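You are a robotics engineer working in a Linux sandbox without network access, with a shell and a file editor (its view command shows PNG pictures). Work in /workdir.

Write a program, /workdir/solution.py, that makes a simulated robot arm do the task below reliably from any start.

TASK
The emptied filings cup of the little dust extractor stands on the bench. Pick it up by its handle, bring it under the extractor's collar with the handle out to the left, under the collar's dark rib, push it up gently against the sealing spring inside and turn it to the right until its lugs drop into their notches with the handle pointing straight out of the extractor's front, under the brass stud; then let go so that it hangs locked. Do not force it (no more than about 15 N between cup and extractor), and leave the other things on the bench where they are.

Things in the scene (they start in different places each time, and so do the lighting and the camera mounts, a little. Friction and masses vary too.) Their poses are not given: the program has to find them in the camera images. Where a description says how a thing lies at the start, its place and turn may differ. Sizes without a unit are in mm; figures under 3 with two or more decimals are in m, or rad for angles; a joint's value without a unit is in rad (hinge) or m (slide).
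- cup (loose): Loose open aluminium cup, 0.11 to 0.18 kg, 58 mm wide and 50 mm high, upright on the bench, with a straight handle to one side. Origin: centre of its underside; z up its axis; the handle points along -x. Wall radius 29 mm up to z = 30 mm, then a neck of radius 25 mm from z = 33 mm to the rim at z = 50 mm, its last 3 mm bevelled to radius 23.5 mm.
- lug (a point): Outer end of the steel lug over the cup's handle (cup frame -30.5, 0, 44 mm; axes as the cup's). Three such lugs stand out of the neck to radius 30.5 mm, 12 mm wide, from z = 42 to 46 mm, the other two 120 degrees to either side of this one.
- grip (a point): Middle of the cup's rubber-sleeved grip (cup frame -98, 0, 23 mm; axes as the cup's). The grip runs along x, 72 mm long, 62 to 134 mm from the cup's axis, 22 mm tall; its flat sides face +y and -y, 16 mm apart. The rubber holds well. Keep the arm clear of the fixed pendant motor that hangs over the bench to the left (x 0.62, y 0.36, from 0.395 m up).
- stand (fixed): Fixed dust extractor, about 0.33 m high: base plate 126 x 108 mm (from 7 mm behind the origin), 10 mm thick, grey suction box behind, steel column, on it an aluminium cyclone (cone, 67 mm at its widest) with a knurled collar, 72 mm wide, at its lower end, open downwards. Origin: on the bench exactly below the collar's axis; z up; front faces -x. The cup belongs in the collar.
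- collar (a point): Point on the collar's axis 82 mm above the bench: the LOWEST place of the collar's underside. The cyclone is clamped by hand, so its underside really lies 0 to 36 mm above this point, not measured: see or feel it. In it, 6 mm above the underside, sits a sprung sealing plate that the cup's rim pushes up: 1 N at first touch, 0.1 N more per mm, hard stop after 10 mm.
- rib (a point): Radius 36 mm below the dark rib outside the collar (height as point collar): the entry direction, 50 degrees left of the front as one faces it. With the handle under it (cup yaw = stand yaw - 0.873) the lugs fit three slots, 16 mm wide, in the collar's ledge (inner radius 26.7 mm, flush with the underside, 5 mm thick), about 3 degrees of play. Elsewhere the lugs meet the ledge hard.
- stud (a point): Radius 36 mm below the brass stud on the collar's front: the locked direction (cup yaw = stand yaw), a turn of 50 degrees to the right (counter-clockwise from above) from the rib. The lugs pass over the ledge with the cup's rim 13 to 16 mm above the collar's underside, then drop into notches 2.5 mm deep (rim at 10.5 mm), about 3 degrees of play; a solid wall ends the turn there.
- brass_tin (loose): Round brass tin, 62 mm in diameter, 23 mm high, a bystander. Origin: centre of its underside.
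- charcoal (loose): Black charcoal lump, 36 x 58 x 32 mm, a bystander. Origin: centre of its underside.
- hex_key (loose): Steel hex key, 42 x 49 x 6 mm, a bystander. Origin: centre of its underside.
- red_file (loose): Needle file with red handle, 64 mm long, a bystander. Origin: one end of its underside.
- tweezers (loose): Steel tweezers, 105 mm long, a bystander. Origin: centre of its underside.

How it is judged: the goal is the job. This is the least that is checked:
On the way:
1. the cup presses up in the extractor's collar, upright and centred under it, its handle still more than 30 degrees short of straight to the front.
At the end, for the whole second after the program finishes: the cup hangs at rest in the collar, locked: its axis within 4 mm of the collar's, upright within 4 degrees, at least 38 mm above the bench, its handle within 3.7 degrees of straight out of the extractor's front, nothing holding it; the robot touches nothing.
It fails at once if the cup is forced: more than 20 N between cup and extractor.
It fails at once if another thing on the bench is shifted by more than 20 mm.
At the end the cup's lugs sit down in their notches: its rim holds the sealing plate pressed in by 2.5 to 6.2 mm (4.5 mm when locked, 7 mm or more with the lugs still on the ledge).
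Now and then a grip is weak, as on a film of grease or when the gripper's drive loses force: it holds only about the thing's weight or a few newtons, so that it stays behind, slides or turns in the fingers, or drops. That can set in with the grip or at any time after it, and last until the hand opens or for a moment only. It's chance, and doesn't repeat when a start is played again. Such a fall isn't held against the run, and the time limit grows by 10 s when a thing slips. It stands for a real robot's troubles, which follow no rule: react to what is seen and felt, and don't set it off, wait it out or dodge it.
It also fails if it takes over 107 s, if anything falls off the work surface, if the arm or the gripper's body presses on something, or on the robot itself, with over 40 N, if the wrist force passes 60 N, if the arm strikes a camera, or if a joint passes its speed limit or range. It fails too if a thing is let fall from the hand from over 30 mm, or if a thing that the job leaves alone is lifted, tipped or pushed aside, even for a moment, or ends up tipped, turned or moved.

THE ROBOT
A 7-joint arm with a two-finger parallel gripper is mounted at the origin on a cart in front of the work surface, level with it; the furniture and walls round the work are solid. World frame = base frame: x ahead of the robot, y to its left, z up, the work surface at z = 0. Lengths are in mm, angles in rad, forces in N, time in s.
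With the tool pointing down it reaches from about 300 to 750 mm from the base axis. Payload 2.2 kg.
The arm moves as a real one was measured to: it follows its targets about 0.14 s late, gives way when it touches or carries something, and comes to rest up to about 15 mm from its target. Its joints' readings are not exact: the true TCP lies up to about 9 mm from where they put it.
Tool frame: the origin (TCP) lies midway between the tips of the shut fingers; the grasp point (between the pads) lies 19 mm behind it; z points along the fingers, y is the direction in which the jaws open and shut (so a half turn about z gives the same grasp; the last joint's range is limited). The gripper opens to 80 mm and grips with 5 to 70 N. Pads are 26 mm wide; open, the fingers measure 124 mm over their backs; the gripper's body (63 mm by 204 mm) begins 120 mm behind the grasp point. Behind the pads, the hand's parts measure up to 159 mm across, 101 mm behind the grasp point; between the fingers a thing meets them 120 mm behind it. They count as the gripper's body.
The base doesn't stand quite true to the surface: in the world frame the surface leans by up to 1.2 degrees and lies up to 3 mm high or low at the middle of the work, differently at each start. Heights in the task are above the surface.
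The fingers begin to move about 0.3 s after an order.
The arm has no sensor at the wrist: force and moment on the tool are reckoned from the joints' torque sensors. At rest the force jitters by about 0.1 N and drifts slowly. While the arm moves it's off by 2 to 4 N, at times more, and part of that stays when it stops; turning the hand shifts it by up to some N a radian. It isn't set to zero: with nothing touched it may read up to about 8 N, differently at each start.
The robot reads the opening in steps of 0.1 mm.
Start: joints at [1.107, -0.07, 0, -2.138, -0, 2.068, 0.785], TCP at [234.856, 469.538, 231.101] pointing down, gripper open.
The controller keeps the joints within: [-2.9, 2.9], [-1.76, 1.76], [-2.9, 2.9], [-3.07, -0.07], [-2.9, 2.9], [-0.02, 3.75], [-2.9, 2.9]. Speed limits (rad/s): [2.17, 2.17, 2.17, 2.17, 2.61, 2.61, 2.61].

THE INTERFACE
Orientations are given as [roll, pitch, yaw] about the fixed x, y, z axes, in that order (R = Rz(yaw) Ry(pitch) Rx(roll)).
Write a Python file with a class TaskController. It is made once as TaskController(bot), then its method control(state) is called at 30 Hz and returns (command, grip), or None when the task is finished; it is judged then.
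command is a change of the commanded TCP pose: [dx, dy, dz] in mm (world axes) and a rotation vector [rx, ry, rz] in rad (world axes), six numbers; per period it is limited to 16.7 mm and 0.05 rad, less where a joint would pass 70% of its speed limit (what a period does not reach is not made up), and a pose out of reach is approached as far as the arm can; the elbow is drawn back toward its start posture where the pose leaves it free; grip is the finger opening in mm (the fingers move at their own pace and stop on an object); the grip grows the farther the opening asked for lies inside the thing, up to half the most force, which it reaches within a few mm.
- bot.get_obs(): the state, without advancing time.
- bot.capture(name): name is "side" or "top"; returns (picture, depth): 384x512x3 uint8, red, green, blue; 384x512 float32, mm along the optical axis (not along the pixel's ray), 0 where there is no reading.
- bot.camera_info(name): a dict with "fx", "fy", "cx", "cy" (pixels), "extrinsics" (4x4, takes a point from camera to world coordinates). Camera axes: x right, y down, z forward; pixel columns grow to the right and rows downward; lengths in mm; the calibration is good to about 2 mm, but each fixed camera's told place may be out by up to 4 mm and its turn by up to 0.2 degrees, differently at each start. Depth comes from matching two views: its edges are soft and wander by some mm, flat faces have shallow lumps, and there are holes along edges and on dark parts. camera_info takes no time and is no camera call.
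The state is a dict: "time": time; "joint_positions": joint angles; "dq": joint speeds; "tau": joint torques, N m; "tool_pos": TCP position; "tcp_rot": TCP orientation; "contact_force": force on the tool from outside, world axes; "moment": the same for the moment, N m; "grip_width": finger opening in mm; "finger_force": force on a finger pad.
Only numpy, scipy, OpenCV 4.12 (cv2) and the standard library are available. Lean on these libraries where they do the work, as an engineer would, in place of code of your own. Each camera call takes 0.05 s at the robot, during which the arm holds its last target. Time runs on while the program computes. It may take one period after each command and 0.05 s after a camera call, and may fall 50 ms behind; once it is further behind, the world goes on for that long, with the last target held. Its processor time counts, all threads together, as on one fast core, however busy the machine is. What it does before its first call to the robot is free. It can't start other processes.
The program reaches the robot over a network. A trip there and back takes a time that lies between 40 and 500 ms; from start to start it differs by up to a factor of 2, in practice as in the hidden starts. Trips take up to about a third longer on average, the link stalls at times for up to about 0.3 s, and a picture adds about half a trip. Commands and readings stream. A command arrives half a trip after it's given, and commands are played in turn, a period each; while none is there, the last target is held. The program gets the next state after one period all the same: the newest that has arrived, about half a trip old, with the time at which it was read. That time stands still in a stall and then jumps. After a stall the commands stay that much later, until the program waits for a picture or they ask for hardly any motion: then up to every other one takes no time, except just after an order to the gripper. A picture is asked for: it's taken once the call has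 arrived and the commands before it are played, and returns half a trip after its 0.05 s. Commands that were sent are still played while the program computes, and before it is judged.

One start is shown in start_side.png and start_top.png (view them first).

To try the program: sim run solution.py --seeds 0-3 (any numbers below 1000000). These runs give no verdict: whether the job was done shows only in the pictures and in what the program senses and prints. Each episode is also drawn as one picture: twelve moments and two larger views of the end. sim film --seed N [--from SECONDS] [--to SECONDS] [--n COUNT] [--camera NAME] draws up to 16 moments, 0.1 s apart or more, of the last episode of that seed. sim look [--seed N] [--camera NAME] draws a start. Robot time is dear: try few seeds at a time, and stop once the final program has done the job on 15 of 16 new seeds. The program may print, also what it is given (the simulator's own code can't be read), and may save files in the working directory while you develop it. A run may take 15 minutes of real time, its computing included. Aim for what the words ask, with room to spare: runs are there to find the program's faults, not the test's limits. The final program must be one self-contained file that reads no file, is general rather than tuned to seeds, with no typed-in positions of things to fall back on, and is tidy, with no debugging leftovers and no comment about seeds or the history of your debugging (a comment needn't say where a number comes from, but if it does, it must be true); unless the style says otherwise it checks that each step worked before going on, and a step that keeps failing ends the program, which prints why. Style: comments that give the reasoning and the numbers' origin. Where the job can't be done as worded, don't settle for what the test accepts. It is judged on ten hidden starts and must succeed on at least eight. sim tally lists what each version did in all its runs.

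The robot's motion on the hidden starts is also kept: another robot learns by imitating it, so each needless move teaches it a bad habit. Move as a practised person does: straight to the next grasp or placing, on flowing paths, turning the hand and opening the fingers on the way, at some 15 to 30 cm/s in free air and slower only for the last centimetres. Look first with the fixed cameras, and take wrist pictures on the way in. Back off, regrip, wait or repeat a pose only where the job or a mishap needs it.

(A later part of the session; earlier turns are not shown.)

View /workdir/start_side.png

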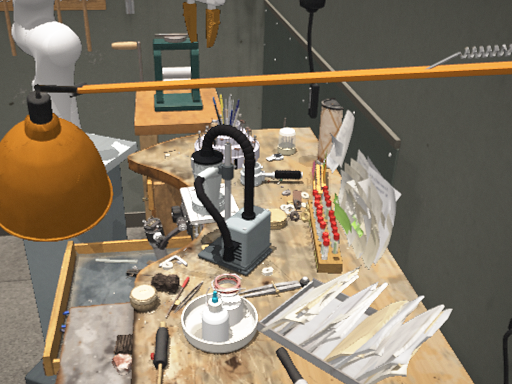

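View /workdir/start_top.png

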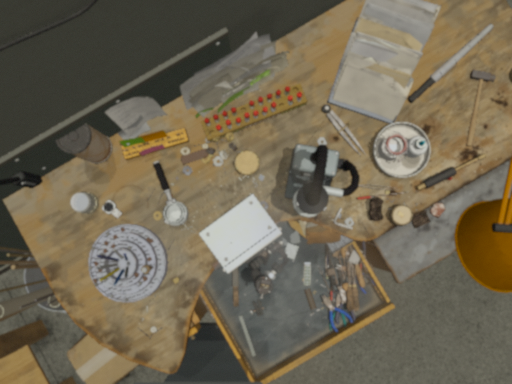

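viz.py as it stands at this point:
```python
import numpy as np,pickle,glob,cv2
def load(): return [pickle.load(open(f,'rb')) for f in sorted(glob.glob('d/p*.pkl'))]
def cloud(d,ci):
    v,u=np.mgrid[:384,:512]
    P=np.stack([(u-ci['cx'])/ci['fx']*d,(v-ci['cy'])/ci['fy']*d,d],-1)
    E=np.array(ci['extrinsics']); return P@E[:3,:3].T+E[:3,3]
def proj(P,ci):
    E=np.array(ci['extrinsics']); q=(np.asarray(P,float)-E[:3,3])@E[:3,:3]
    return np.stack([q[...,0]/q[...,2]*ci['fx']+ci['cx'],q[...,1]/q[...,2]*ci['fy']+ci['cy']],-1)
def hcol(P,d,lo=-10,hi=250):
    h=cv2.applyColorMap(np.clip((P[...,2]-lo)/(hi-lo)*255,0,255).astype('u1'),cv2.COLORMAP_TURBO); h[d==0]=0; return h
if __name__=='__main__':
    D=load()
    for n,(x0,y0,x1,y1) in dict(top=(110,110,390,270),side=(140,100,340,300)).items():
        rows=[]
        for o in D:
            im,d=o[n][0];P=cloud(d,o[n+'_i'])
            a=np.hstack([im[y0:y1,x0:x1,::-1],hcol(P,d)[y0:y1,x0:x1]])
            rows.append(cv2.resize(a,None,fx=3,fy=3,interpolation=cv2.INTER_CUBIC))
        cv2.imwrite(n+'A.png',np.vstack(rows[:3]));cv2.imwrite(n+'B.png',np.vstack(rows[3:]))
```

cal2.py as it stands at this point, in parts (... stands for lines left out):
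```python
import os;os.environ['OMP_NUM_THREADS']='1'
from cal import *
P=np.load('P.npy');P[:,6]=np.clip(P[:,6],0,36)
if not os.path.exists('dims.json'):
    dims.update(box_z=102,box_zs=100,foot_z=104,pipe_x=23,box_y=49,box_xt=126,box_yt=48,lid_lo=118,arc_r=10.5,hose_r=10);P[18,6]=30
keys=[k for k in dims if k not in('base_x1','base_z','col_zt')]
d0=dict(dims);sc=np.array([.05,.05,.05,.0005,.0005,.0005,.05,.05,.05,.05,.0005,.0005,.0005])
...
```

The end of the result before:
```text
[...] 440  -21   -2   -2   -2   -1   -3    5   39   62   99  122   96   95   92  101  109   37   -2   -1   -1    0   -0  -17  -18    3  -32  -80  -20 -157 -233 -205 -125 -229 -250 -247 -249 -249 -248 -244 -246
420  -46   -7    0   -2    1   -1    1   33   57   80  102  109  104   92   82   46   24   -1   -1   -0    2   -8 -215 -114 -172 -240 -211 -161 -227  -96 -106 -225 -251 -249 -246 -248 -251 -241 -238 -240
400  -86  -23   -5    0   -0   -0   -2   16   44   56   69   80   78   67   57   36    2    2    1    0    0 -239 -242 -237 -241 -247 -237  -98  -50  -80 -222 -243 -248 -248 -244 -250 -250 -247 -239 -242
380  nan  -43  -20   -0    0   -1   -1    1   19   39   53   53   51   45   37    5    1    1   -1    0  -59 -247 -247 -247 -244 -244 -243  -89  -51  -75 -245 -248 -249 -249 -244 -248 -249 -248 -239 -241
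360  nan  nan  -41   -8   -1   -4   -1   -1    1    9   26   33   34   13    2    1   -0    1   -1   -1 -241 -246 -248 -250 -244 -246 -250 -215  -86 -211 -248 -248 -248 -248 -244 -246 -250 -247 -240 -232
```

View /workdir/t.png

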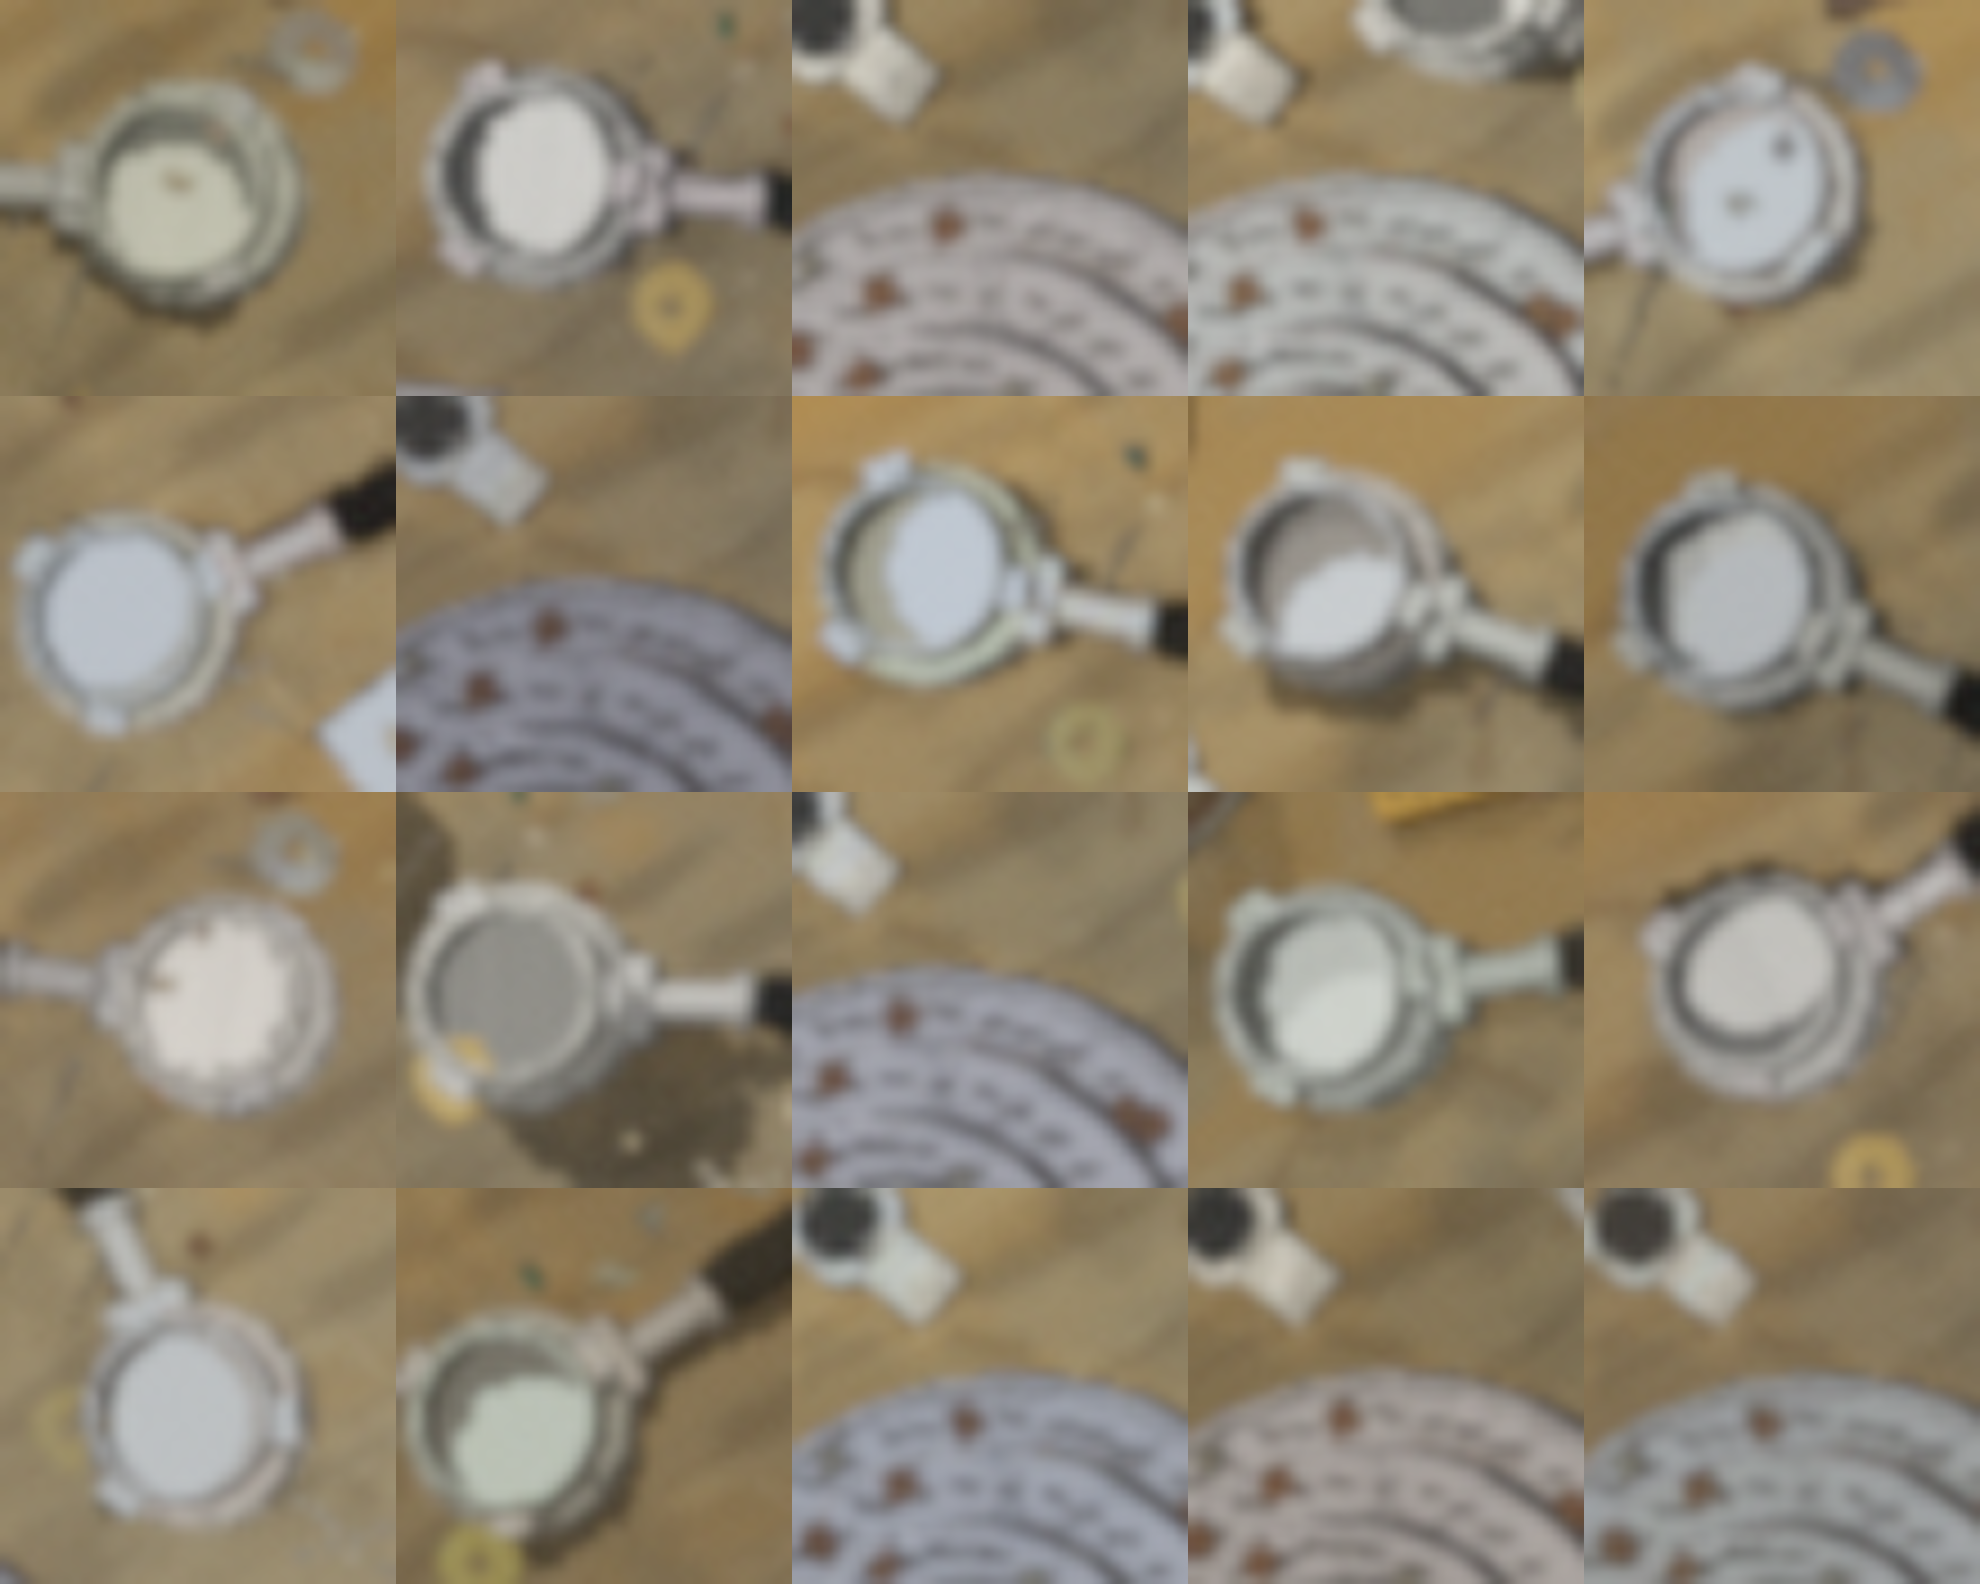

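```bash
cd /workdir; cat > vision.py <<'E'
import cv2
import numpy as np
from scipy.optimize import least_squares
from scipy.spatial.transform import Rotation

cv2.setNumThreads(1)

COLLAR_LOWEST = 82.0
UP = np.array([0.0, 0.0, 1.0])


# ---------------------------------------------------------------- geometry

def turn(rotvec):
    return cv2.Rodrigues(np.asarray(rotvec, float))[0]


def rz(angle):
    return turn([0.0, 0.0, angle])


def rotvec(rot):
    return Rotation.from_matrix(rot).as_rotvec()


def unit(v):
    return v / np.linalg.norm(v, axis=-1, keepdims=True)


def wrap(angle):
    return (angle + np.pi) % (2 * np.pi) - np.pi


# ------------------------------------------------------------- wire models
# A model is a table of edge samples: place (3), tangent (3), outward direction (3), tube
# radius (0 for a sharp edge), polarity, and whether the sample rides on the clamped cyclone.

DARK, BRIGHT, EITHER = 1, -1, 0


def edge(place, tangent, outward, polarity, rides=False, radius=0.0):
    n = len(place)
    return np.c_[place, np.broadcast_to(tangent, (n, 3)), np.broadcast_to(outward, (n, 3)),
                 np.tile([radius, polarity, rides], (n, 1))]


def line(a, b, n, outward, polarity):
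    return edge(np.linspace(a, b, n), unit(np.subtract(b, a)), outward, polarity)


def ring(radius, z, first, last, n, polarity, rides=False, x=0.0):
    a = np.radians(np.linspace(first, last, n))
    out = np.c_[np.cos(a), np.sin(a), 0 * a]
    return edge(radius * out + [x, 0, z], np.cross(UP, out), out, polarity, rides)


def tube(axis, radius, polarity, rides=False):
    """Both outlines of a round tube."""
    tangent = unit(np.gradient(axis, axis=0, edge_order=2))
    return np.vstack([edge(axis, s * tangent, 0.0, polarity, rides, radius) for s in (1, -1)])


def hose_bow(first, last, n):
    a = np.radians(np.linspace(first, last, n))
    return tube(np.c_[50.75 * (1 - np.cos(a)), 0 * a, 220.8 + 49.3 * np.sin(a)], 10.6, DARK, True)


# Collar and base plate are from the task; lid, hose, pipe and suction box were measured in
# pictures from the two cameras. Each camera gets the edges that face it.
STAND_EDGES = {
    "top": np.vstack([
        ring(33.5, 202.7, 75, 100, 5, DARK, True),                     # lid, between its clips
        ring(33.5, 202.7, 135, 215, 15, DARK, True),
        ring(33.5, 202.7, 255, 285, 6, DARK, True),
        ring(36, 90, 105, 205, 24, EITHER, True),                      # collar
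        hose_bow(65, 150, 16),
        tube(np.linspace((24, -35, 184.3), (24, -55, 184.3), 6), 7.8, BRIGHT, True),
        line((12, 54.3, 5), (62, 54.3, 5), 12, (0, 1, 0), DARK),       # base plate
        line((75, 50, 105.4), (112, 50, 105.4), 9, (0, 1, 0), BRIGHT),  # box top
        *[line((x, 20 * s, 105.4), (x, 43 * s, 105.4), 6, (o, 0, 0), BRIGHT)
          for x, o in ((68, -1), (125, 1)) for s in (1, -1)]]),
    "side": np.vstack([
        ring(32.8, 196.7, 240, 360, 16, DARK, True),                   # lid
        ring(32.8, 202.7, 170, 215, 6, DARK, True),
        ring(36, COLLAR_LOWEST, 235, 375, 20, EITHER, True),           # collar's underside
        hose_bow(15, 170, 20),
        tube(np.linspace((101.5, 0, 130), (101.5, 0, 205), 12), 9.7, DARK),
        ring(14, 106.8, 250, 380, 8, DARK, x=101.5),                   # hose foot
        line((126, 50.5, 25), (126, 50.5, 100), 10, (0, 1, 0), EITHER),  # box
        line((105, 50.5, 104.2), (122, 50.5, 104.2), 4, (0, 1, 0), EITHER),
        line((133, -48, 0), (133, 48, 0), 14, (1, 0, 0), DARK),        # base plate
        line((12, -54, 0), (128, -54, 0), 14, (0, -1, 0), DARK),
        line((7, -48, 10), (7, 20, 10), 8, (-1, 0, 0), DARK)])}

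GRIP_EDGES = np.vstack([
    *[line((-68, 8 * s, 26), (-128, 8 * s, 26), 16, (0, s, 0), DARK) for s in (1, -1)],
    line((-62, -3, 30), (-62, 3, 30), 4, (1, 0, 0), DARK),
    line((-134, -3, 30), (-134, 3, 30), 4, (-1, 0, 0), DARK)])


def cup_outline(towards_camera):
    """The wall's outline between the lugs: its foot on the camera's side, else its shoulder."""
    rows = np.vstack([ring(29, 30, a, b, n, EITHER)
                      for a, b, n in ((-42, 42, 16), (78, 150, 14), (210, 282, 14))])
    rows[rows[:, 6:9] @ towards_camera > 0, 2] = 2.0
    return rows


# ------------------------------------------------------------------ vision

class View:
    """One picture with its camera."""

    def __init__(self, bot, name):
        picture, self.depth = bot.capture(name)
        info = bot.camera_info(name)
        self.name = name
        self.focal = np.array([info["fx"], info["fy"]])
        self.centre = np.array([info["cx"], info["cy"]])
        pose = np.asarray(info["extrinsics"], float)
        self.rot, self.eye = pose[:3, :3], pose[:3, 3]
        self.image = cv2.GaussianBlur(picture.astype(np.float32), (0, 0), 0.5 if name == "top" else 0.8)

    def project(self, points):
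        q = (points - self.eye) @ self.rot
        return q[..., :2] / q[..., 2:] * self.focal + self.centre

    def sample(self, pixels):
        return cv2.remap(self.image, pixels.astype(np.float32), None, cv2.INTER_CUBIC)

    def cloud(self):
        v, u = np.nonzero(self.depth)
        rays = np.c_[(np.c_[u, v] - self.centre) / self.focal, np.ones(len(u))]
        return (rays * self.depth[v, u, None]) @ self.rot.T + self.eye

    def outline(self, model, rot, origin, rise=0.0):
        """Pixels of a posed model's samples, and their outward normals in the picture."""
        place = (model[:, :3] + rise * model[:, 11:] * UP) @ rot.T + origin
        tangent = model[:, 3:6] @ rot.T
        side = unit(np.cross(tangent, place - self.eye))
        side[np.sum(side * (model[:, 6:9] @ rot.T), axis=1) < 0] *= -1
        place = place + side * model[:, 9:10]
        pixels = self.project(place)
        return pixels, unit(self.project(place + side) - pixels)

    def contrast(self, model, pixels, normals, steps):
        """Brightness step per pixel across the samples, at quarter-pixel offsets `steps`."""
        steps = np.r_[steps[0] - 0.5, steps[0] - 0.25, steps, steps[-1] + 0.25, steps[-1] + 0.5]
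        profile = self.sample(pixels[:, None] + steps[:, None] * normals[:, None])
        step = profile[:, 4:] - profile[:, :-4]
        polarity = model[:, 10:11]
        return np.where(polarity == EITHER, np.sqrt(np.mean(step ** 2, axis=2)), polarity * step.mean(axis=2))

    def find_edges(self, model, pixels, normals, reach):
        """The strongest near edge for each sample, and a weight that is 0 at noise level."""
        steps = np.arange(-reach - 0.5, reach + 0.51, 0.25)
        g = self.contrast(model, pixels, normals, steps)
        peak = (g[:, 1:-1] >= g[:, :-2]) & (g[:, 1:-1] > g[:, 2:])
        score = peak * g[:, 1:-1] * np.exp(-0.5 * (steps[1:-1] / reach) ** 2)
        k, i = score.argmax(axis=1) + 1, np.arange(len(g))
        a, b, c = g[i, k - 1], g[i, k], g[i, k + 1]
        offset = steps[k] + np.clip(0.125 * (a - c) / np.minimum(a - 2 * b + c, -1e-6), -0.2, 0.2)
        return pixels + offset[:, None] * normals, np.clip((b - 3) / 10, 0, 1) * (score.max(axis=1) > 0)


def fit_edges(parts, start, prior, spread, reaches):
    """Fit pose parameters to picture edges, searching ever closer (`reaches`, in pixels).

    parts: (view, model, parameters -> arguments of View.outline). Returns the parameters and
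    the share of samples that end within a pixel of a clear edge.
    """
    p = np.array(start, float)
    for reach in reaches:
        found = []
        for view, model, pose in parts:
            pixels, normals = view.outline(model, *pose(p))
            found.append((*view.find_edges(model, pixels, normals, reach), normals))

        def misfit(p):
            return np.concatenate([np.sum((at - view.outline(model, *pose(p))[0]) * normals, axis=1)
                                   for (view, model, pose), (at, _, normals) in zip(parts, found)])

        # Cauchy weights keep shadows and hidden stretches from pulling the fit.
        clear = np.concatenate([f[1] for f in found])
        weight = clear / np.hypot(1, misfit(p) / (reach / 3))
        p = least_squares(lambda p: np.r_[weight * misfit(p), 0.5 * (p - prior) / spread],
                          p, x_scale=spread, max_nfev=2).x
    return p, np.mean((np.abs(misfit(p)) < 1) & (clear > 0.3))


class Bench:
    """The work surface and a map of the heights above it, as the top camera sees them."""

    CELL = 4.0
    X, Y = np.meshgrid(np.arange(280, 840, CELL), np.arange(-480, 480, CELL), indexing="ij")

    def __init__(self, view):
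        self.view = view
        points = view.cloud()
        cells = np.round((points[:, :2] - [self.X[0, 0], self.Y[0, 0]]) / self.CELL).astype(int)
        inside = np.all((cells >= 0) & (cells < self.X.shape), axis=1)
        points, cells = points[inside], cells[inside]
        low = points[np.abs(points[:, 2]) < 25][::3]
        basis, flat = np.c_[low[:, :2], np.ones(len(low))], np.abs(low[:, 2]) < 12
        for band in (8, 6, 5, 4, 4, 4, 4, 4):
            self.plane = np.linalg.lstsq(basis[flat], low[flat, 2], rcond=None)[0]
            flat = np.abs(basis @ self.plane - low[:, 2]) < band
        self.tilt = np.array([self.plane[1], -self.plane[0], 0.0])
        self.rot = turn(self.tilt)
        self.points = np.c_[points[:, :2], points[:, 2] - self.z(points[:, 0], points[:, 1])]
        self.heights = np.full(self.X.shape, -1000.0)
        np.maximum.at(self.heights, tuple(cells.T), self.points[:, 2])

    def z(self, x, y):
        return self.plane[0] * x + self.plane[1] * y + self.plane[2]

    def at(self, x, y, height=0.0):
        return np.stack([x, y, self.z(x, y)], axis=-1) + height * self.rot[:, 2]

    def between(self, low, high):
        return (self.heights > low) & (self.heights < high)

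    def match(self, layers, template, middle, yaws):
        """Best (x, y, yaw, score up to 1) of a plan-view template(x, y), over all cells."""
        half = 24
        u, v = np.mgrid[-half:half + 1, -half:half + 1] * self.CELL
        layers = np.dstack(layers).astype(np.float32)
        layers = cv2.copyMakeBorder(layers, half, half, half, half, cv2.BORDER_CONSTANT)
        best = (0.0, 0.0, 0.0, -np.inf)
        for yaw in yaws:
            c, s = np.cos(yaw), np.sin(yaw)
            kernel = np.dstack(template(c * u + s * v + middle, c * v - s * u)).astype(np.float32)
            score = cv2.matchTemplate(layers, kernel, cv2.TM_CCORR) / kernel.clip(0).sum()
            k = np.unravel_index(score.argmax(), score.shape)
            if score[k] > best[3]:
                best = (self.X[k] - c * middle, self.Y[k] - s * middle, yaw, score[k])
        return best


class Stand:
    """Pose of the extractor in the top camera's frame, and the height of its collar."""

    def __init__(self, bench, side):
        def template(x, y):
            tall = (np.hypot(x, y) < 33) | ((x > 0) & (x < 110) & (np.abs(y) < 11))
            box = (x > 68) & (x < 126) & (np.abs(y) < 50) & ~tall
            free = (np.hypot(x - 50, y) < 96) & (y > -40) & ~box & (np.hypot(x, y) > 42) & (np.abs(y) > 16)
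            return tall - 0.5 * (box | free), box - 0.5 * free

        # The front has to face the robot for the job to be within reach.
        x, y, yaw, _ = bench.match([bench.between(170, 340), bench.between(85, 130)], template, 50,
                                   np.radians(np.arange(-90, 90, 5)))
        local = (bench.points - [x, y, 0]) @ rz(yaw)
        lid = local[(np.abs(np.hypot(local[:, 0], local[:, 1]) - 21) < 6) & (local[:, 0] < 0) & (local[:, 2] > 170)]
        self.quality = 0.0
        if len(lid) < 10:
            return
        rise = np.clip(np.median(lid[:, 2]) - 206, 0, 36)

        # Parameters: origin (3), lean (2), yaw, rise, and the side camera's error in place (3)
        # and in lean (2) against the top camera.
        def in_top(p):
            return turn([*p[3:5], 0]) @ rz(p[5]), p[:3], p[6]

        def in_side(p):
            return turn([*(p[3:5] + p[10:12]), 0]) @ rz(p[5]), p[:3] + p[7:10], p[6]

        prior = np.r_[bench.at(x, y), bench.tilt[:2], yaw, rise, np.zeros(5)]
        spread = np.array([20, 20, 2, 0.002, 0.002, 0.3, 4, 6, 6, 6, 0.003, 0.003])
        top = (bench.view, STAND_EDGES["top"], in_top)
        p = np.r_[fit_edges([top], prior[:7], prior[:7], spread[:7], (4, 4, 3, 2))[0], np.zeros(5)]

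        # The cameras may disagree by several pixels: slide the model over the side picture first.
        model = STAND_EDGES["side"]
        shifts = [side.rot @ [a, b, 0] for a in range(-18, 19, 3) for b in range(-18, 19, 3)]
        pixels, normals = side.outline(model, *in_top(p))
        scores = [side.contrast(model, pixels + side.project(p[:3] + s) - side.project(p[:3]), normals,
                                np.zeros(1)).clip(-30, 30).sum() for s in shifts]
        p[7:10] = shifts[np.argmax(scores)]
        p, self.quality = fit_edges([top, (side, model, in_side)], p, prior, spread, (3, 2, 2, 1.5, 1.5))
        self.rot, self.origin, rise = in_top(p)
        self.yaw, self.underside, self.side_shift = p[5], COLLAR_LOWEST + rise, p[7:10]
        self.p = p


def find_cup(bench):
    """(x, y, yaw) of the cup standing on the bench, or None."""
    def template(x, y):
        r = np.hypot(x, y)
        grip = (np.abs(x + 98) < 36) & (np.abs(y) < 8)
        beside = (np.abs(x + 98) < 40) & (np.abs(np.abs(y) - 18) < 6)
        metal = (r < 29) | ((x < 0) & (x > -60) & (np.abs(y) < 5))
        around = (np.abs(r - 40) < 6) & (np.abs(y) > 12 * (x < 0))
        return (2.0 * grip - beside - 0.5 * metal, 0.5 * (metal - 1.0 * around),
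                grip + 1.0 * (np.abs(r - 24) < 7) - 0.5 * (around | beside))

    view = bench.view
    colour = view.sample(view.project(bench.at(bench.X, bench.Y, 28.0))).clip(1)
    grey, blueness = colour.mean(axis=2), np.log(colour[..., 2] / colour[..., 0])
    wood = bench.between(-4, 4)
    layers = [np.clip(2.5 - 3.5 * grey / np.median(grey[wood]), 0, 1),
              np.clip((blueness - np.median(blueness[wood])) / 0.3, 0, 1), bench.between(12, 70)]
    x, y, yaw, score = bench.match(layers, template, -55, np.radians(np.arange(0, 360, 6)))
    model = np.vstack([GRIP_EDGES, cup_outline((view.eye - [x, y, 0]) * [1, 1, 0] @ rz(yaw))])
    p, quality = fit_edges([(view, model, lambda p: (bench.rot @ rz(p[2]), bench.at(p[0], p[1])))],
                           [x, y, yaw], [x, y, yaw], np.array([20, 20, 0.3]), (3, 3, 2, 1.5, 1.5))
    return p, score, quality, model
E
cat > tv.py <<'E'
import os;os.environ['OMP_NUM_THREADS']='1';os.environ['OPENBLAS_NUM_THREADS']='1'
from vision import *
import viz,time
np.set_printoptions(suppress=True,linewidth=170)
class B:
    def __init__(s,o):s.o=o
    def capture(s,n):return s.o[n][0]
    def camera_info(s,n):return s.o[n+'_i']
def over(v,model,pose,w=40,S=5):
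    uv,n=v.outline(model,*pose);q,ww=v.find_edges(model,uv,n,1.5);c=((uv.max(0)+uv.min(0))/2).astype(int)-w
    a=cv2.resize(v.image[c[1]:c[1]+2*w,c[0]:c[0]+2*w,::-1],None,fx=S,fy=S,interpolation=cv2.INTER_CUBIC).clip(0,255).astype('u1').copy()
    for x,y,k in zip(uv,q,ww):
        cv2.circle(a,tuple(((x-c+.5)*S).astype(int).tolist()),1,(0,0,255),-1)
        if k>.3:cv2.circle(a,tuple(((y-c+.5)*S).astype(int).tolist()),1,(0,255,0),-1)
    return a
if __name__=='__main__':
  P=np.load('P.npy');T=[];R=[]
  for o,p in zip(viz.load(),P):
    t=time.process_time();v=View(B(o),'top');s=View(B(o),'side');b=Bench(v);t1=time.process_time();st=Stand(b,s);t2=time.process_time();c,sc,q,m=find_cup(b);t3=time.process_time()
    print(np.round([t1-t,t2-t1,t3-t2],2),(st.origin-p[:3]).round(1),np.degrees(st.yaw-p[3]).round(2),(st.underside-82-p[6]).round(1),st.quality.round(2),st.side_shift.round(1),'| cup',c[:2].round(),np.degrees(c[2]).round(),round(sc,2),q.round(2))
    pose=(b.rot@rz(c[2]),b.at(c[0],c[1]));T.append(over(v,m,pose))
    uv,n=v.outline(m,*pose);R.append(((v.find_edges(m,uv,n,1.5)[0]-uv)*n).sum(1))
  print(np.median(R,0).round(1),np.std(R,0).round(1))
  cv2.imwrite('t.png',np.vstack([np.hstack(T[i:i+5]) for i in range(0,20,5)]))
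E
python3 tv.py
```

View /workdir/t.png

```text
[0.13 2.04 4.81] [ 0.1  0.1 -0.2] 0.08 -0.1 0.87 [ 3.6 -3.2  1.2] | cup [635.  63.] 269.0 0.87 0.7
[0.1  1.9  4.07] [ 0.2 -0.2  0.1] 0.01 -0.0 0.87 [ 3.   2.5 -4.3] | cup [597. 127.] 84.0 0.86 0.68
[0.19 2.14 4.35] [-0.  -0.  -0.1] 0.1 0.2 0.83 [-4.9  7.1 -3.1] | cup [628.  17.] 256.0 0.8 1.0
[0.1  2.2  3.69] [ 0.2 -0.3 -0. ] 0.15 0.3 0.88 [-3.5  3.6 -4. ] | cup [599. 132.] 67.0 0.84 0.65
[0.05 1.47 4.3 ] [ 0.3  0.  -1.2] -0.06 -0.0 0.93 [ 2.1 -1.4  6. ] | cup [641.  61.] 287.0 0.84 0.94
[0.09 2.28 5.  ] [ 0.2 -0.1 -0.7] -0.05 0.2 0.9 [-2.   2.3  0. ] | cup [549.  47.] 113.0 0.83 0.98
[0.1 2.3 4.5] [ 0.4 -0.1 -0.8] -0.13 0.0 0.92 [1.  7.4 0.4] | cup [559.  53.] 205.0 0.79 0.96
[0.1  2.33 3.25] [ 0.3 -0.2 -0.1] 0.06 -0.6 0.86 [ 2.4 -0.6 -3.5] | cup [609. 137.] 75.0 0.82 0.73
[0.09 1.3  2.88] [ 0.3 -0.1 -0.6] -0.03 0.2 0.9 [-10.3   1.5   0.9] | cup [644. 165.] 70.0 0.84 0.87
[0.04 1.29 2.89] [ 0.1 -0.  -0.2] 0.04 0.1 0.87 [-5.4  3.9 -2.3] | cup [639. 149.] 65.0 0.86 0.75
[0.04 1.3  2.83] [ 0.1 -0.1 -0.6] -0.09 -0.1 0.84 [-1.1  1.2  0.2] | cup [633.  44.] 259.0 0.79 0.94
[0.04 1.3  2.84] [ 0.3 -0.7  0.8] 0.02 -12.0 0.8 [ 2.6  5.3 15.3] | cup [579.  80.] 88.0 0.78 0.95
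[0.04 1.27 2.83] [0.1 0.1 0.2] -0.05 0.1 0.92 [-5.6  2.6 -0. ] | cup [581.  20.] 247.0 0.8 0.94
[0.04 1.32 2.99] [-0.1  0.1 -0.2] -0.06 -0.1 0.9 [-3.4  1.1  2.6] | cup [660. 195.] 97.0 0.72 0.92
[0.04 1.39 3.07] [-0.1 -0.3 -0.4] 0.14 0.3 0.88 [-1.2 -3.7  1.6] | cup [613. 131.] 120.0 0.85 0.77
[0.07 1.35 2.87] [ 0.1 -0.4 -0.4] 0.03 0.1 0.91 [-0.1  1.2 -3.6] | cup [565.  65.] 204.0 0.8 0.87
[0.05 1.33 3.01] [-0.   0.   0.2] -0.04 -0.1 0.88 [-0.9 -3.1 -2.6] | cup [599.  88.] 121.0 0.81 0.94
[0.07 1.44 3.13] [ 0.2  0.2 -0.4] -0.11 0.0 0.91 [ 0.7  2.6 -1.6] | cup [604.  25.] 257.0 0.83 0.88
[0.05 1.53 4.14] [ 0.5 -0.1  0.2] -0.12 1.4 0.86 [-4.9 -1.2 10.4] | cup [607. 102.] 43.0 0.88 0.83
[0.05 1.95 4.72] [ 0.2  0.1 -0.3] -0.07 0.1 0.88 [-2.7 -3.3  3.7] | cup [649. 100.] 275.0 0.8 0.88
[-0.   0.1  0.1  0.1  0.1  0.2  0.2  0.1  0.1  0.1  0.1  0.1  0.1  0.1  0.1  0.  -0.   0.1  0.1  0.   0.1  0.1  0.1  0.2  0.1  0.2  0.1  0.2  0.1  0.   0.1  0.2 -0.
 -0.1 -0.2 -0.1 -1.  -1.2 -1.2 -1.1  0.1 -0.2 -0.3 -0.1 -0.2 -0.2 -0.1 -0.2 -0.1 -0.2 -0.2 -0.3 -0.2  0.   0.2  0.2  0.2  0.1  0.2  0.  -0.   0.  -0.2 -0.2 -0.2 -0.1
 -0.2 -0.2 -0.3 -0.3  0.  -0.1 -0.   0.1 -0.1 -0.1 -0.1 -0.  -0.   0.   0.   0.1 -0.  -0.1] [0.5 0.4 0.4 0.4 0.4 0.4 0.4 0.5 0.6 0.5 0.5 0.6 0.5 0.5 0.5 0.6 0.4 0.5 0.5 0.6 0.6 0.5 0.6 0.5 0.5 0.5 0.4 0.5 0.5 0.4 0.4 0.4 0.8 0.8 0.8 0.8 0.6 0.6 0.6 0.6 0.7 0.5
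 0.6 0.6 0.5 0.5 0.5 0.5 0.5 0.5 0.5 0.6 0.6 0.6 0.7 0.8 0.6 0.6 0.4 0.4 0.5 0.5 0.6 0.6 0.7 0.5 0.6 0.7 0.6 0.5 0.6 0.6 0.6 0.5 0.7 0.7 0.6 0.6 0.6 0.6 0.6 0.6 0.5 0.6]
```

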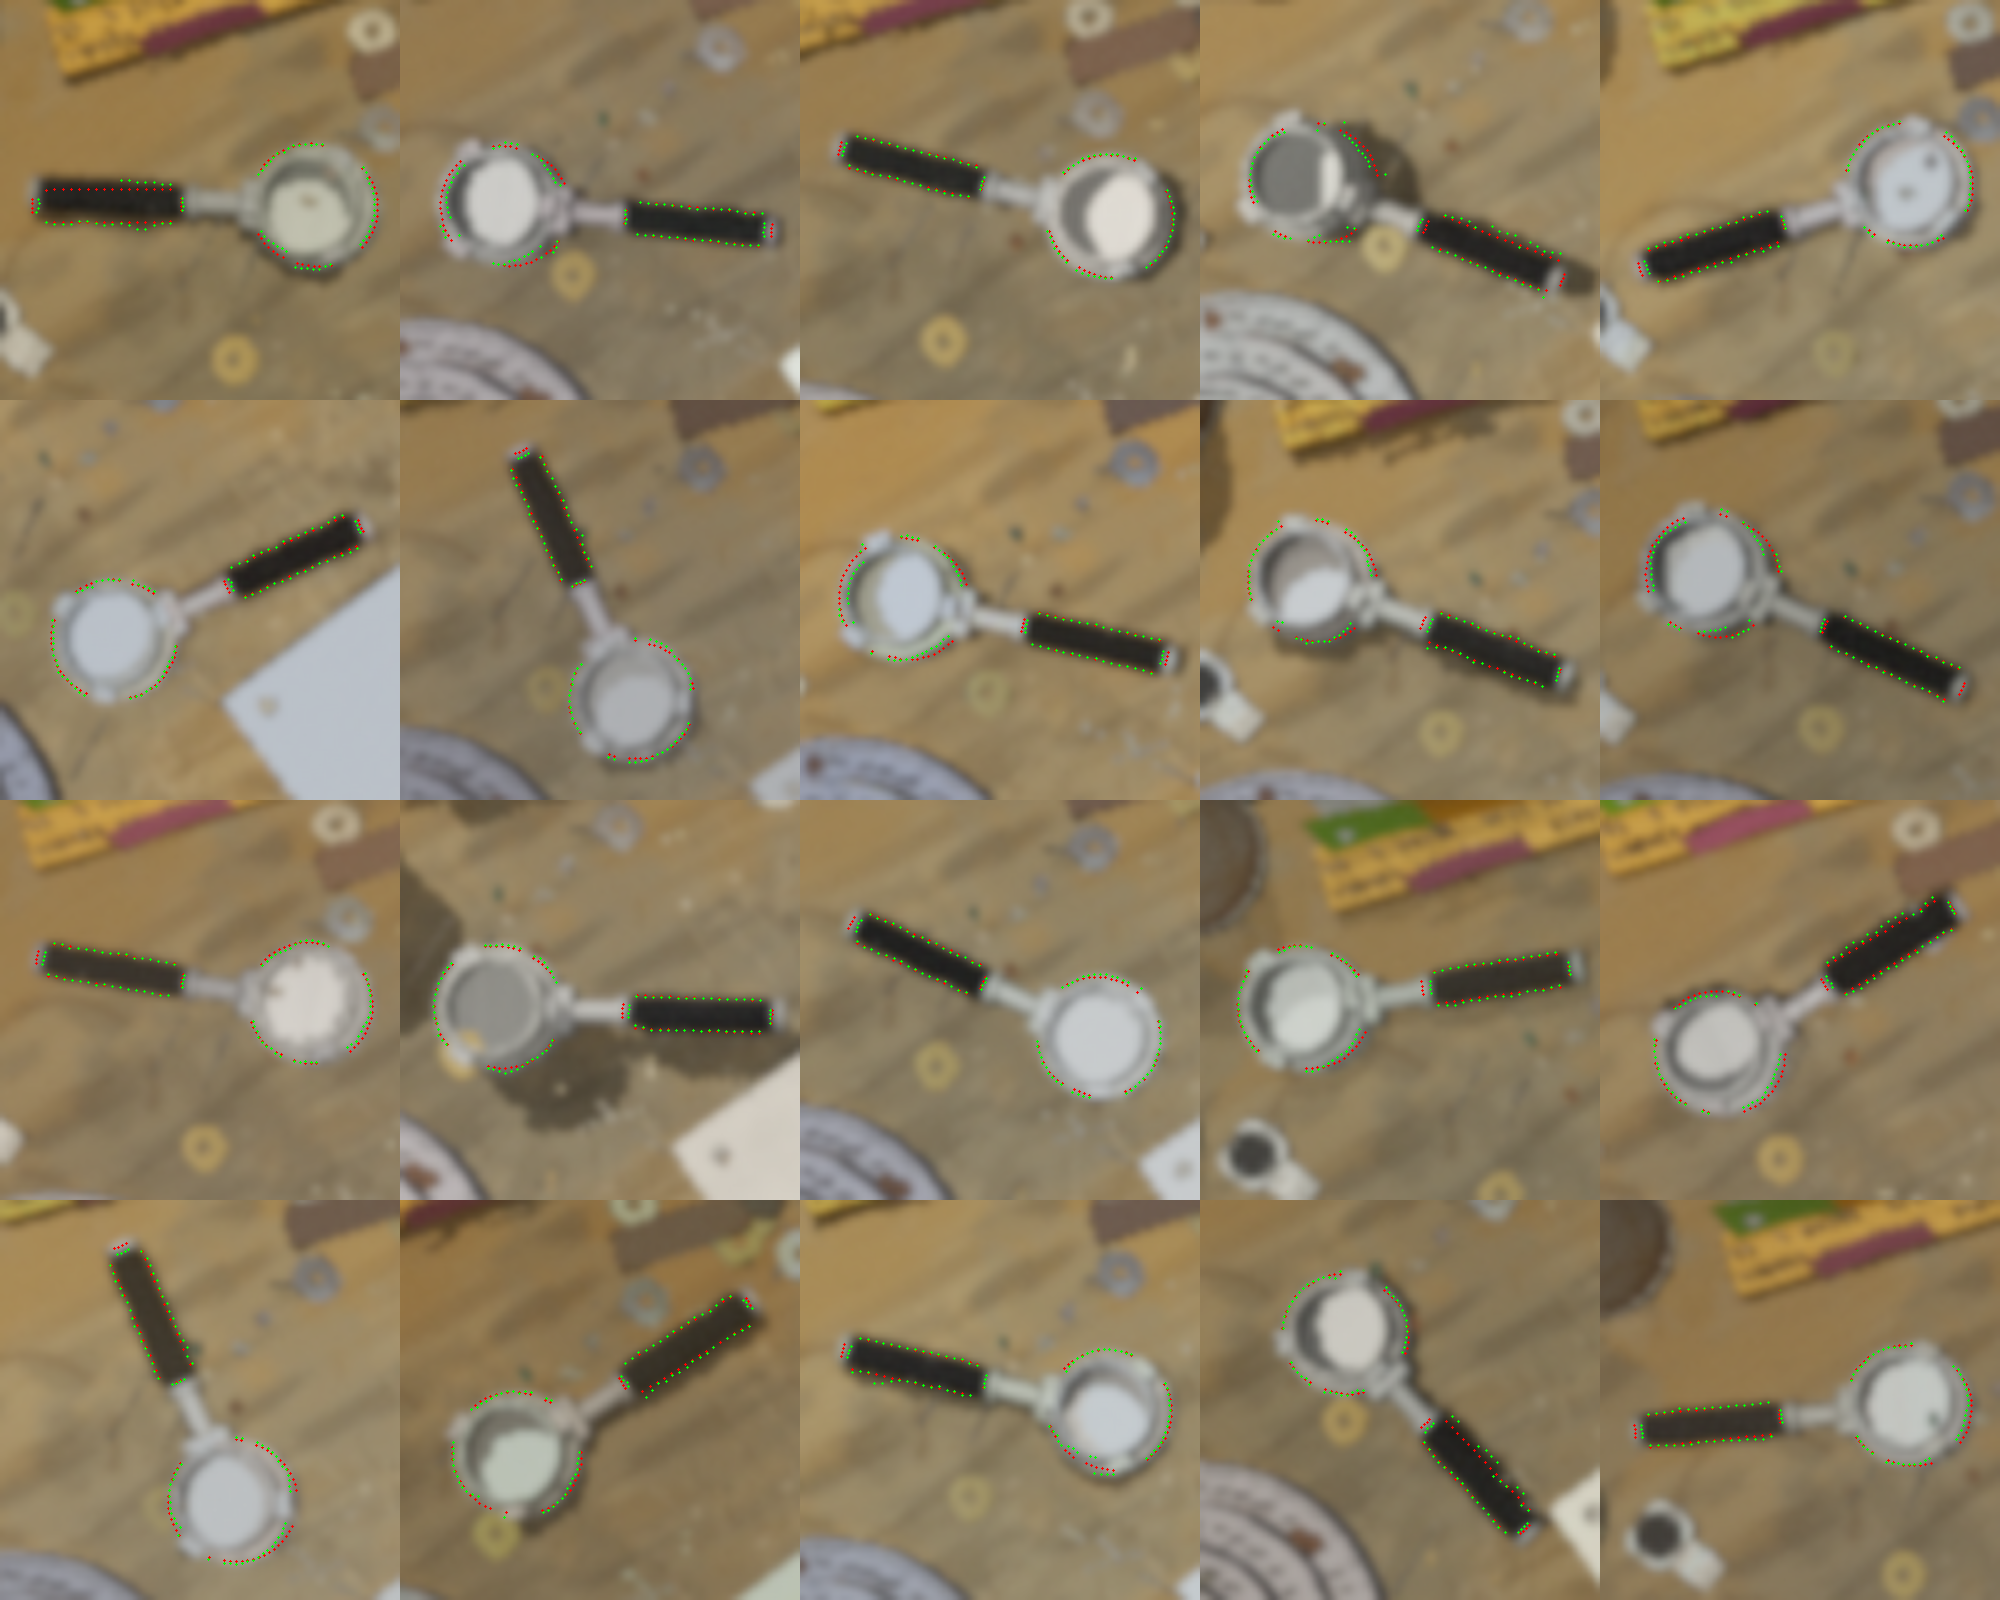

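```bash
cd /workdir; python3 - <<'E'
s=open('vision.py').read()
a=s.index('    def match(self');b=s.index('class Stand:')
s=s[:a]+'''
class Template:
    """A plan-view pattern in several layers, prepared at many turns for a search of the bench."""

    HALF = 24
    SIZE = (180, 288)

    def __init__(self, pattern, middle, degrees):
        self.middle, self.yaws, spectra = middle, np.radians(degrees), []
        u, v = np.mgrid[-self.HALF:self.HALF + 1, -self.HALF:self.HALF + 1] * Bench.CELL
        for c, s in zip(np.cos(self.yaws), np.sin(self.yaws)):
            kernel = np.float32(pattern(c * u + s * v + middle, c * v - s * u))
            spectra.append(fft.rfft2(kernel[:, ::-1, ::-1] / kernel.clip(0).sum(), self.SIZE))
        self.spectra = spectra

    def match(self, layers):
        """The best (x, y, yaw) and its score, which is 1 for a perfect match."""
        seen = fft.rfft2(np.float32(layers), self.SIZE)
        rows, columns = Bench.X.shape
        scores = np.array([fft.irfft2((seen * k).sum(axis=0), self.SIZE)[self.HALF:, self.HALF:][:rows, :columns]
                           for k in self.spectra])
        k, i, j = np.unravel_index(scores.argmax(), scores.shape)
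        yaw = self.yaws[k]
        return (Bench.X[i, j] - self.middle * np.cos(yaw), Bench.Y[i, j] - self.middle * np.sin(yaw),
                yaw, scores[k, i, j])


def stand_pattern(x, y):
    """Layers: as high as lid and hose; as high as the suction box."""
    tall = (np.hypot(x, y) < 33) | ((x > 0) & (x < 110) & (np.abs(y) < 11))
    box = (x > 68) & (x < 126) & (np.abs(y) < 50) & ~tall
    free = (np.hypot(x - 50, y) < 96) & (y > -40) & ~box & (np.hypot(x, y) > 42) & (np.abs(y) > 16)
    return tall - 0.5 * (box | free), box - 0.5 * free


def cup_pattern(x, y):
    """Layers: dark; bluer than the wood; raised."""
    r = np.hypot(x, y)
    grip = (np.abs(x + 98) < 36) & (np.abs(y) < 8)
    beside = (np.abs(x + 98) < 40) & (np.abs(np.abs(y) - 18) < 6)
    metal = (r < 29) | ((x < 0) & (x > -60) & (np.abs(y) < 5))
    around = (np.abs(r - 40) < 6) & (np.abs(y) > 12 * (x < 0))
    return (2.0 * grip - beside - 0.5 * metal, 0.5 * (metal - 1.0 * around),
            grip + 1.0 * (np.abs(r - 24) < 7) - 0.5 * (around | beside))


# The extractor's front has to face the robot for the job to be within reach.
STAND_TEMPLATE = Template(stand_pattern, 50, np.arange(-90, 90, 5))
CUP_TEMPLATE = Template(cup_pattern, -55, np.arange(0, 360, 6))


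'''+s[b:]
a=s.index('        def template(x, y):\n            tall');b=s.index('        local = (bench')
s=s[:a]+"        x, y, yaw, _ = STAND_TEMPLATE.match([bench.between(170, 340), bench.between(85, 130)])\n"+s[b:]
a=s.index('    def template(x, y):\n        r =');b=s.index('    view = bench.view\n')
s=s[:a]+s[b:]
s=s.replace("bench.match(layers, template, -55, np.radians(np.arange(0, 360, 6)))","CUP_TEMPLATE.match(layers)").replace("from scipy.optimize","from scipy import fft\nfrom scipy.optimize").replace("(-134, -3, 30), (-134, 3, 30)","(-131.5, -3, 30), (-131.5, 3, 30)")
s=s.replace('''        lid = local[(np.abs(np.hypot(local[:, 0], local[:, 1]) - 21) < 6) & (local[:, 0] < 0) & (local[:, 2] > 170)]
''','''        bow = local[(np.abs(local[:, 0] - 50) < 25) & (np.abs(local[:, 1]) < 15) & (local[:, 2] > 240), 2]
''').replace("len(lid)","len(bow)").replace("np.clip(np.median(lid[:, 2]) - 206, 0, 36)","np.clip(np.percentile(bow, 85) - 280, 0, 36); self.rise0=rise")
open('vision.py','w').write(s)
E
sed -i 's/st.quality.round(2),/(st.underside-82-st.rise0).round(1),st.quality.round(2),/' tv.py; python3 tv.py | head -20
cat > exp1_tail.py <<'E'

import pickle,os,time
DT=1/30
FLIP=np.diag([1.,-1,-1])
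def mj(s): return s**3*(10-15*s+6*s*s)
class TaskController:
    def __init__(s,bot):
        s.bot=bot;s.log=[];s.pics=[];s.gen=s.run();s.tag='';s.grip=80.;s.bias=np.zeros(3);s.rb=np.zeros(3)
    def control(s,st):
        s.st=st;s.pos=np.array(st['tool_pos']);s.rot=Rotation.from_euler('xyz',st['tcp_rot']).as_matrix()
        try: p,R=next(s.gen)
        except StopIteration:
            pickle.dump(dict(log=s.log,pics=s.pics,info=s.info),open('exp_%d.pkl'%os.getpid(),'wb'));print(os.getpid());return None
        s.ref=(p,R);p=p+s.bias;R=turn(s.rb)@R
        d=np.r_[p-s.cp,rotvec(R@s.cR.T)];s.cp,s.cR=p,R
        s.log.append(dict(st,tag=s.tag,cp=p,cR=R,ref=s.ref,g=s.grip));return d,s.grip
    def hold(s,T):
        for _ in range(int(T*30)): yield s.ref
    def move(s,p,R,T):
        p0,R0=s.ref;w=rotvec(R@R0.T);n=int(T*30)
        for i in range(1,n+1):
            u=mj(i/n);yield p0+(p-p0)*u,turn(w*u)@R0
    def settle(s,n=3):
        for _ in range(n):
            yield from s.hold(.6)
            e=s.ref[0]-s.pos;r=rotvec(s.ref[1]@s.rot.T);print(s.tag,e.round(1),np.degrees(r).round(2),np.round(s.st['contact_force'],1))
            for _ in range(6): s.bias=s.bias+e/6;s.rb=s.rb+r/6;yield s.ref
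        yield from s.hold(.5)
    def snap(s):
        v=[View(s.bot,n) for n in('top','side')];s.pics.append((s.tag,[x.__dict__ for x in v],s.st));return v
    def run(s):
        s.cp,s.cR=s.pos,s.rot;s.ref=(s.pos,s.rot)
        top,side=s.snap();b=Bench(top);S=Stand(b,side);c=find_cup(b)[0]
        s.info=dict(S=S.__dict__,c=c,plane=b.plane);print(S.origin,S.yaw,S.underside,c,s.bot.get_obs()['time'])
        L=95
        def hand(cp,yaw): R=b.rot@rz(yaw);return cp+R@[-L,0,6],R@FLIP
        z0=b.z(600,-50)*.7
        cp=b.at(c[0],c[1])-[0,0,z0];p,R=hand(cp,c[2]);s.grip=45;s.tag='over'
        yield from s.move(np.r_[p[:2],235],R,2.5)
        s.tag='down';yield from s.move(p+[0,0,20],R,1.3);yield from s.settle(2)
        yield from s.move(p,R,.6);s.tag='at';yield from s.settle(1)
        s.tag='close';s.grip=0;yield from s.hold(1.5);print(s.st['grip_width'],s.st['finger_force'])
        s.tag='lift';yield from s.move(p+[0,0,40],R,1);yield from s.hold(.6);s.snap()
        yaw=S.yaw-.873;zc=S.underside-50-12
        for k,off in enumerate(([10,190,0],[-10,85,0])):
            s.tag='look%d'%k;yield from s.move(*hand(S.origin+off+[0,0,zc-z0],yaw),1.5);yield from s.settle(2);s.snap()
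        s.tag='under';u=S.origin+S.rot@[0,0,zc]-[0,0,z0];yield from s.move(*hand(u,yaw),1.2);yield from s.settle(2);s.snap()
        p,R=s.ref
        for ax in range(3):
            s.tag='ramp%d'%ax
            for i in range(90): yield p+np.eye(3)[ax]*4*np.sin(i/90*2*np.pi),R
        s.tag='yaw'
        for i in range(90): yield hand(u,yaw+.06*np.sin(i/90*2*np.pi))
        yield from s.hold(.5)
E
cat vision.py exp1_tail.py > exp1.py; sim run exp1.py --seeds 0
```

```text
[0.05 0.18 0.06] [ 0.1  0.1 -0.2] 0.1 -0.0 0.9 0.88 [ 3.5 -3.   1. ] | cup [635.  63.] 269.0 0.87 0.73
[0.04 0.17 0.06] [ 0.2 -0.3 -0. ] 0.05 -0.1 2.6 0.87 [ 3.1  2.4 -4. ] | cup [597. 127.] 84.0 0.86 0.71
[0.06 0.24 0.08] [ 0.  -0.1 -0.1] 0.1 -0.9 3.1 0.84 [-4.8  6.3 -1.6] | cup [628.  17.] 256.0 0.8 1.0
[0.05 0.2  0.06] [ 0.2 -0.3 -0. ] 0.18 0.3 3.7 0.88 [-3.4  3.4 -3.9] | cup [599. 133.] 67.0 0.84 0.69
[0.04 0.18 0.05] [ 0.3  0.  -1.2] -0.06 0.0 0.9 0.94 [ 2.1 -1.4  5.9] | cup [641.  61.] 287.0 0.84 0.99
[0.04 0.18 0.06] [ 0.3 -0.1 -0.8] -0.08 -0.0 2.8 0.9 [-1.8  1.9  0.5] | cup [549.  47.] 113.0 0.83 1.0
[0.04 0.18 0.07] [ 0.4 -0.1 -1. ] -0.12 0.1 0.5 0.93 [1.  7.5 0.4] | cup [559.  53.] 205.0 0.79 0.99
[0.05 0.2  0.06] [ 0.3 -0.2 -0.1] 0.06 -0.8 5.7 0.85 [ 2.5 -0.7 -3.3] | cup [609. 136.] 76.0 0.82 0.68
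[0.04 0.17 0.05] [ 0.3 -0.  -0.4] -0.09 0.0 3.6 0.89 [-10.1   1.1   1.1] | cup [643. 163.] 70.0 0.84 0.71
[0.04 0.18 0.05] [ 0.1 -0.  -0.1] 0.05 0.0 6.0 0.87 [-5.4  3.8 -2.3] | cup [639. 149.] 65.0 0.86 0.76
[0.04 0.19 0.06] [ 0.1 -0.1 -0.4] -0.06 -0.1 4.2 0.84 [-1.   1.   0.2] | cup [633.  44.] 259.0 0.79 0.99
[0.05 0.19 0.05] [ 0.1 -0.1 -0.1] -0.16 -0.2 2.7 0.9 [4.3 2.8 5.3] | cup [580.  79.] 88.0 0.78 0.95
[0.04 0.19 0.07] [0.1 0.2 0.1] -0.04 -0.0 5.2 0.91 [-5.6  2.3  0.4] | cup [581.  20.] 247.0 0.8 0.99
[0.04 0.2  0.05] [-0.   0.1 -0.2] -0.07 -0.2 2.8 0.9 [-3.4  0.9  2.7] | cup [660. 195.] 97.0 0.72 0.87
[0.04 0.18 0.05] [-0.1 -0.3 -0.3] 0.13 0.1 -0.4 0.88 [-1.1 -3.9  1.7] | cup [613. 131.] 120.0 0.85 0.74
[0.05 0.2  0.06] [ 0.1 -0.4 -0.3] 0.0 0.0 2.5 0.91 [-0.2  1.2 -3.6] | cup [565.  65.] 204.0 0.8 0.93
[0.04 0.23 0.08] [0.1 0.  0.2] -0.06 -0.2 2.1 0.87 [-0.9 -3.2 -2.4] | cup [599.  88.] 121.0 0.81 0.93
[0.05 0.21 0.06] [ 0.2  0.2 -0.3] -0.12 -0.1 3.0 0.91 [ 0.7  2.6 -1.6] | cup [604.  25.] 258.0 0.83 0.93
[0.04 0.22 0.07] [ 0.6 -0.1  0.1] -0.18 1.3 3.1 0.85 [-4.8 -1.5 10.9] | cup [606. 101.] 43.0 0.88 0.68
[0.07 0.23 0.08] [ 0.2  0.1 -0.3] -0.11 0.0 0.3 0.89 [-2.6 -3.4  3.8] | cup [649. 100.] 275.0 0.8 0.93
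seed 0: ran (38.54 s, 0.62 s of it while the program computed)
  peaks (forces smoothed over 0.04 s; joint_speed as a share of its limit): {'wrist_N': 1.89, 'joint_speed': 0.46}
  printed:
    [ 625.9757416  -235.3911321     3.35493083] -0.4452902820626064 111.45127696578098 [627.50948987  17.48577993   4.47236926] 0.675
    down [1.2 0.5 5.4] [  0.46  -0.39 -27.42] [  3.3 -15.5  -2.5]
    down [-1.6  0.5  2.1] [ 2.200e-01  1.000e-02 -1.066e+01] [  1.6 -15.5  -3. ]
    at [ 0.9 -0.4 -7. ] [0.16 0.13 0.11] [  1.7 -15.6  -2.9]
    13.938 34.921172584363944
    look0 [-4.6 -4.7  9.2] [-0.58 -0.37  2.01] [  3.  -14.1  -3.6]
    look0 [-1.5 -0.  -0.5] [-0.    0.17  0.02] [  4.4 -15.2  -4.8]
    look1 [1.4 2.9 0.6] [ 0.45 -0.49 -0.39] [  3.3 -12.8  -3.7]
    look1 [0.2 1.  0.1] [ 0.43  0.07 -0.55] [  3.9 -15.3  -4.6]
    under [ 9.8  0.  -6.1] [0.49 0.97 0.29] [  4.1 -13.4  -4.7]
    under [0.2 0.  0.4] [ 0.    0.16 -0.02] [  4.5 -14.3  -4.5]
    1320
seed 0 drawn, picture: /workdir/pics/film_21_0.png
1 run
```

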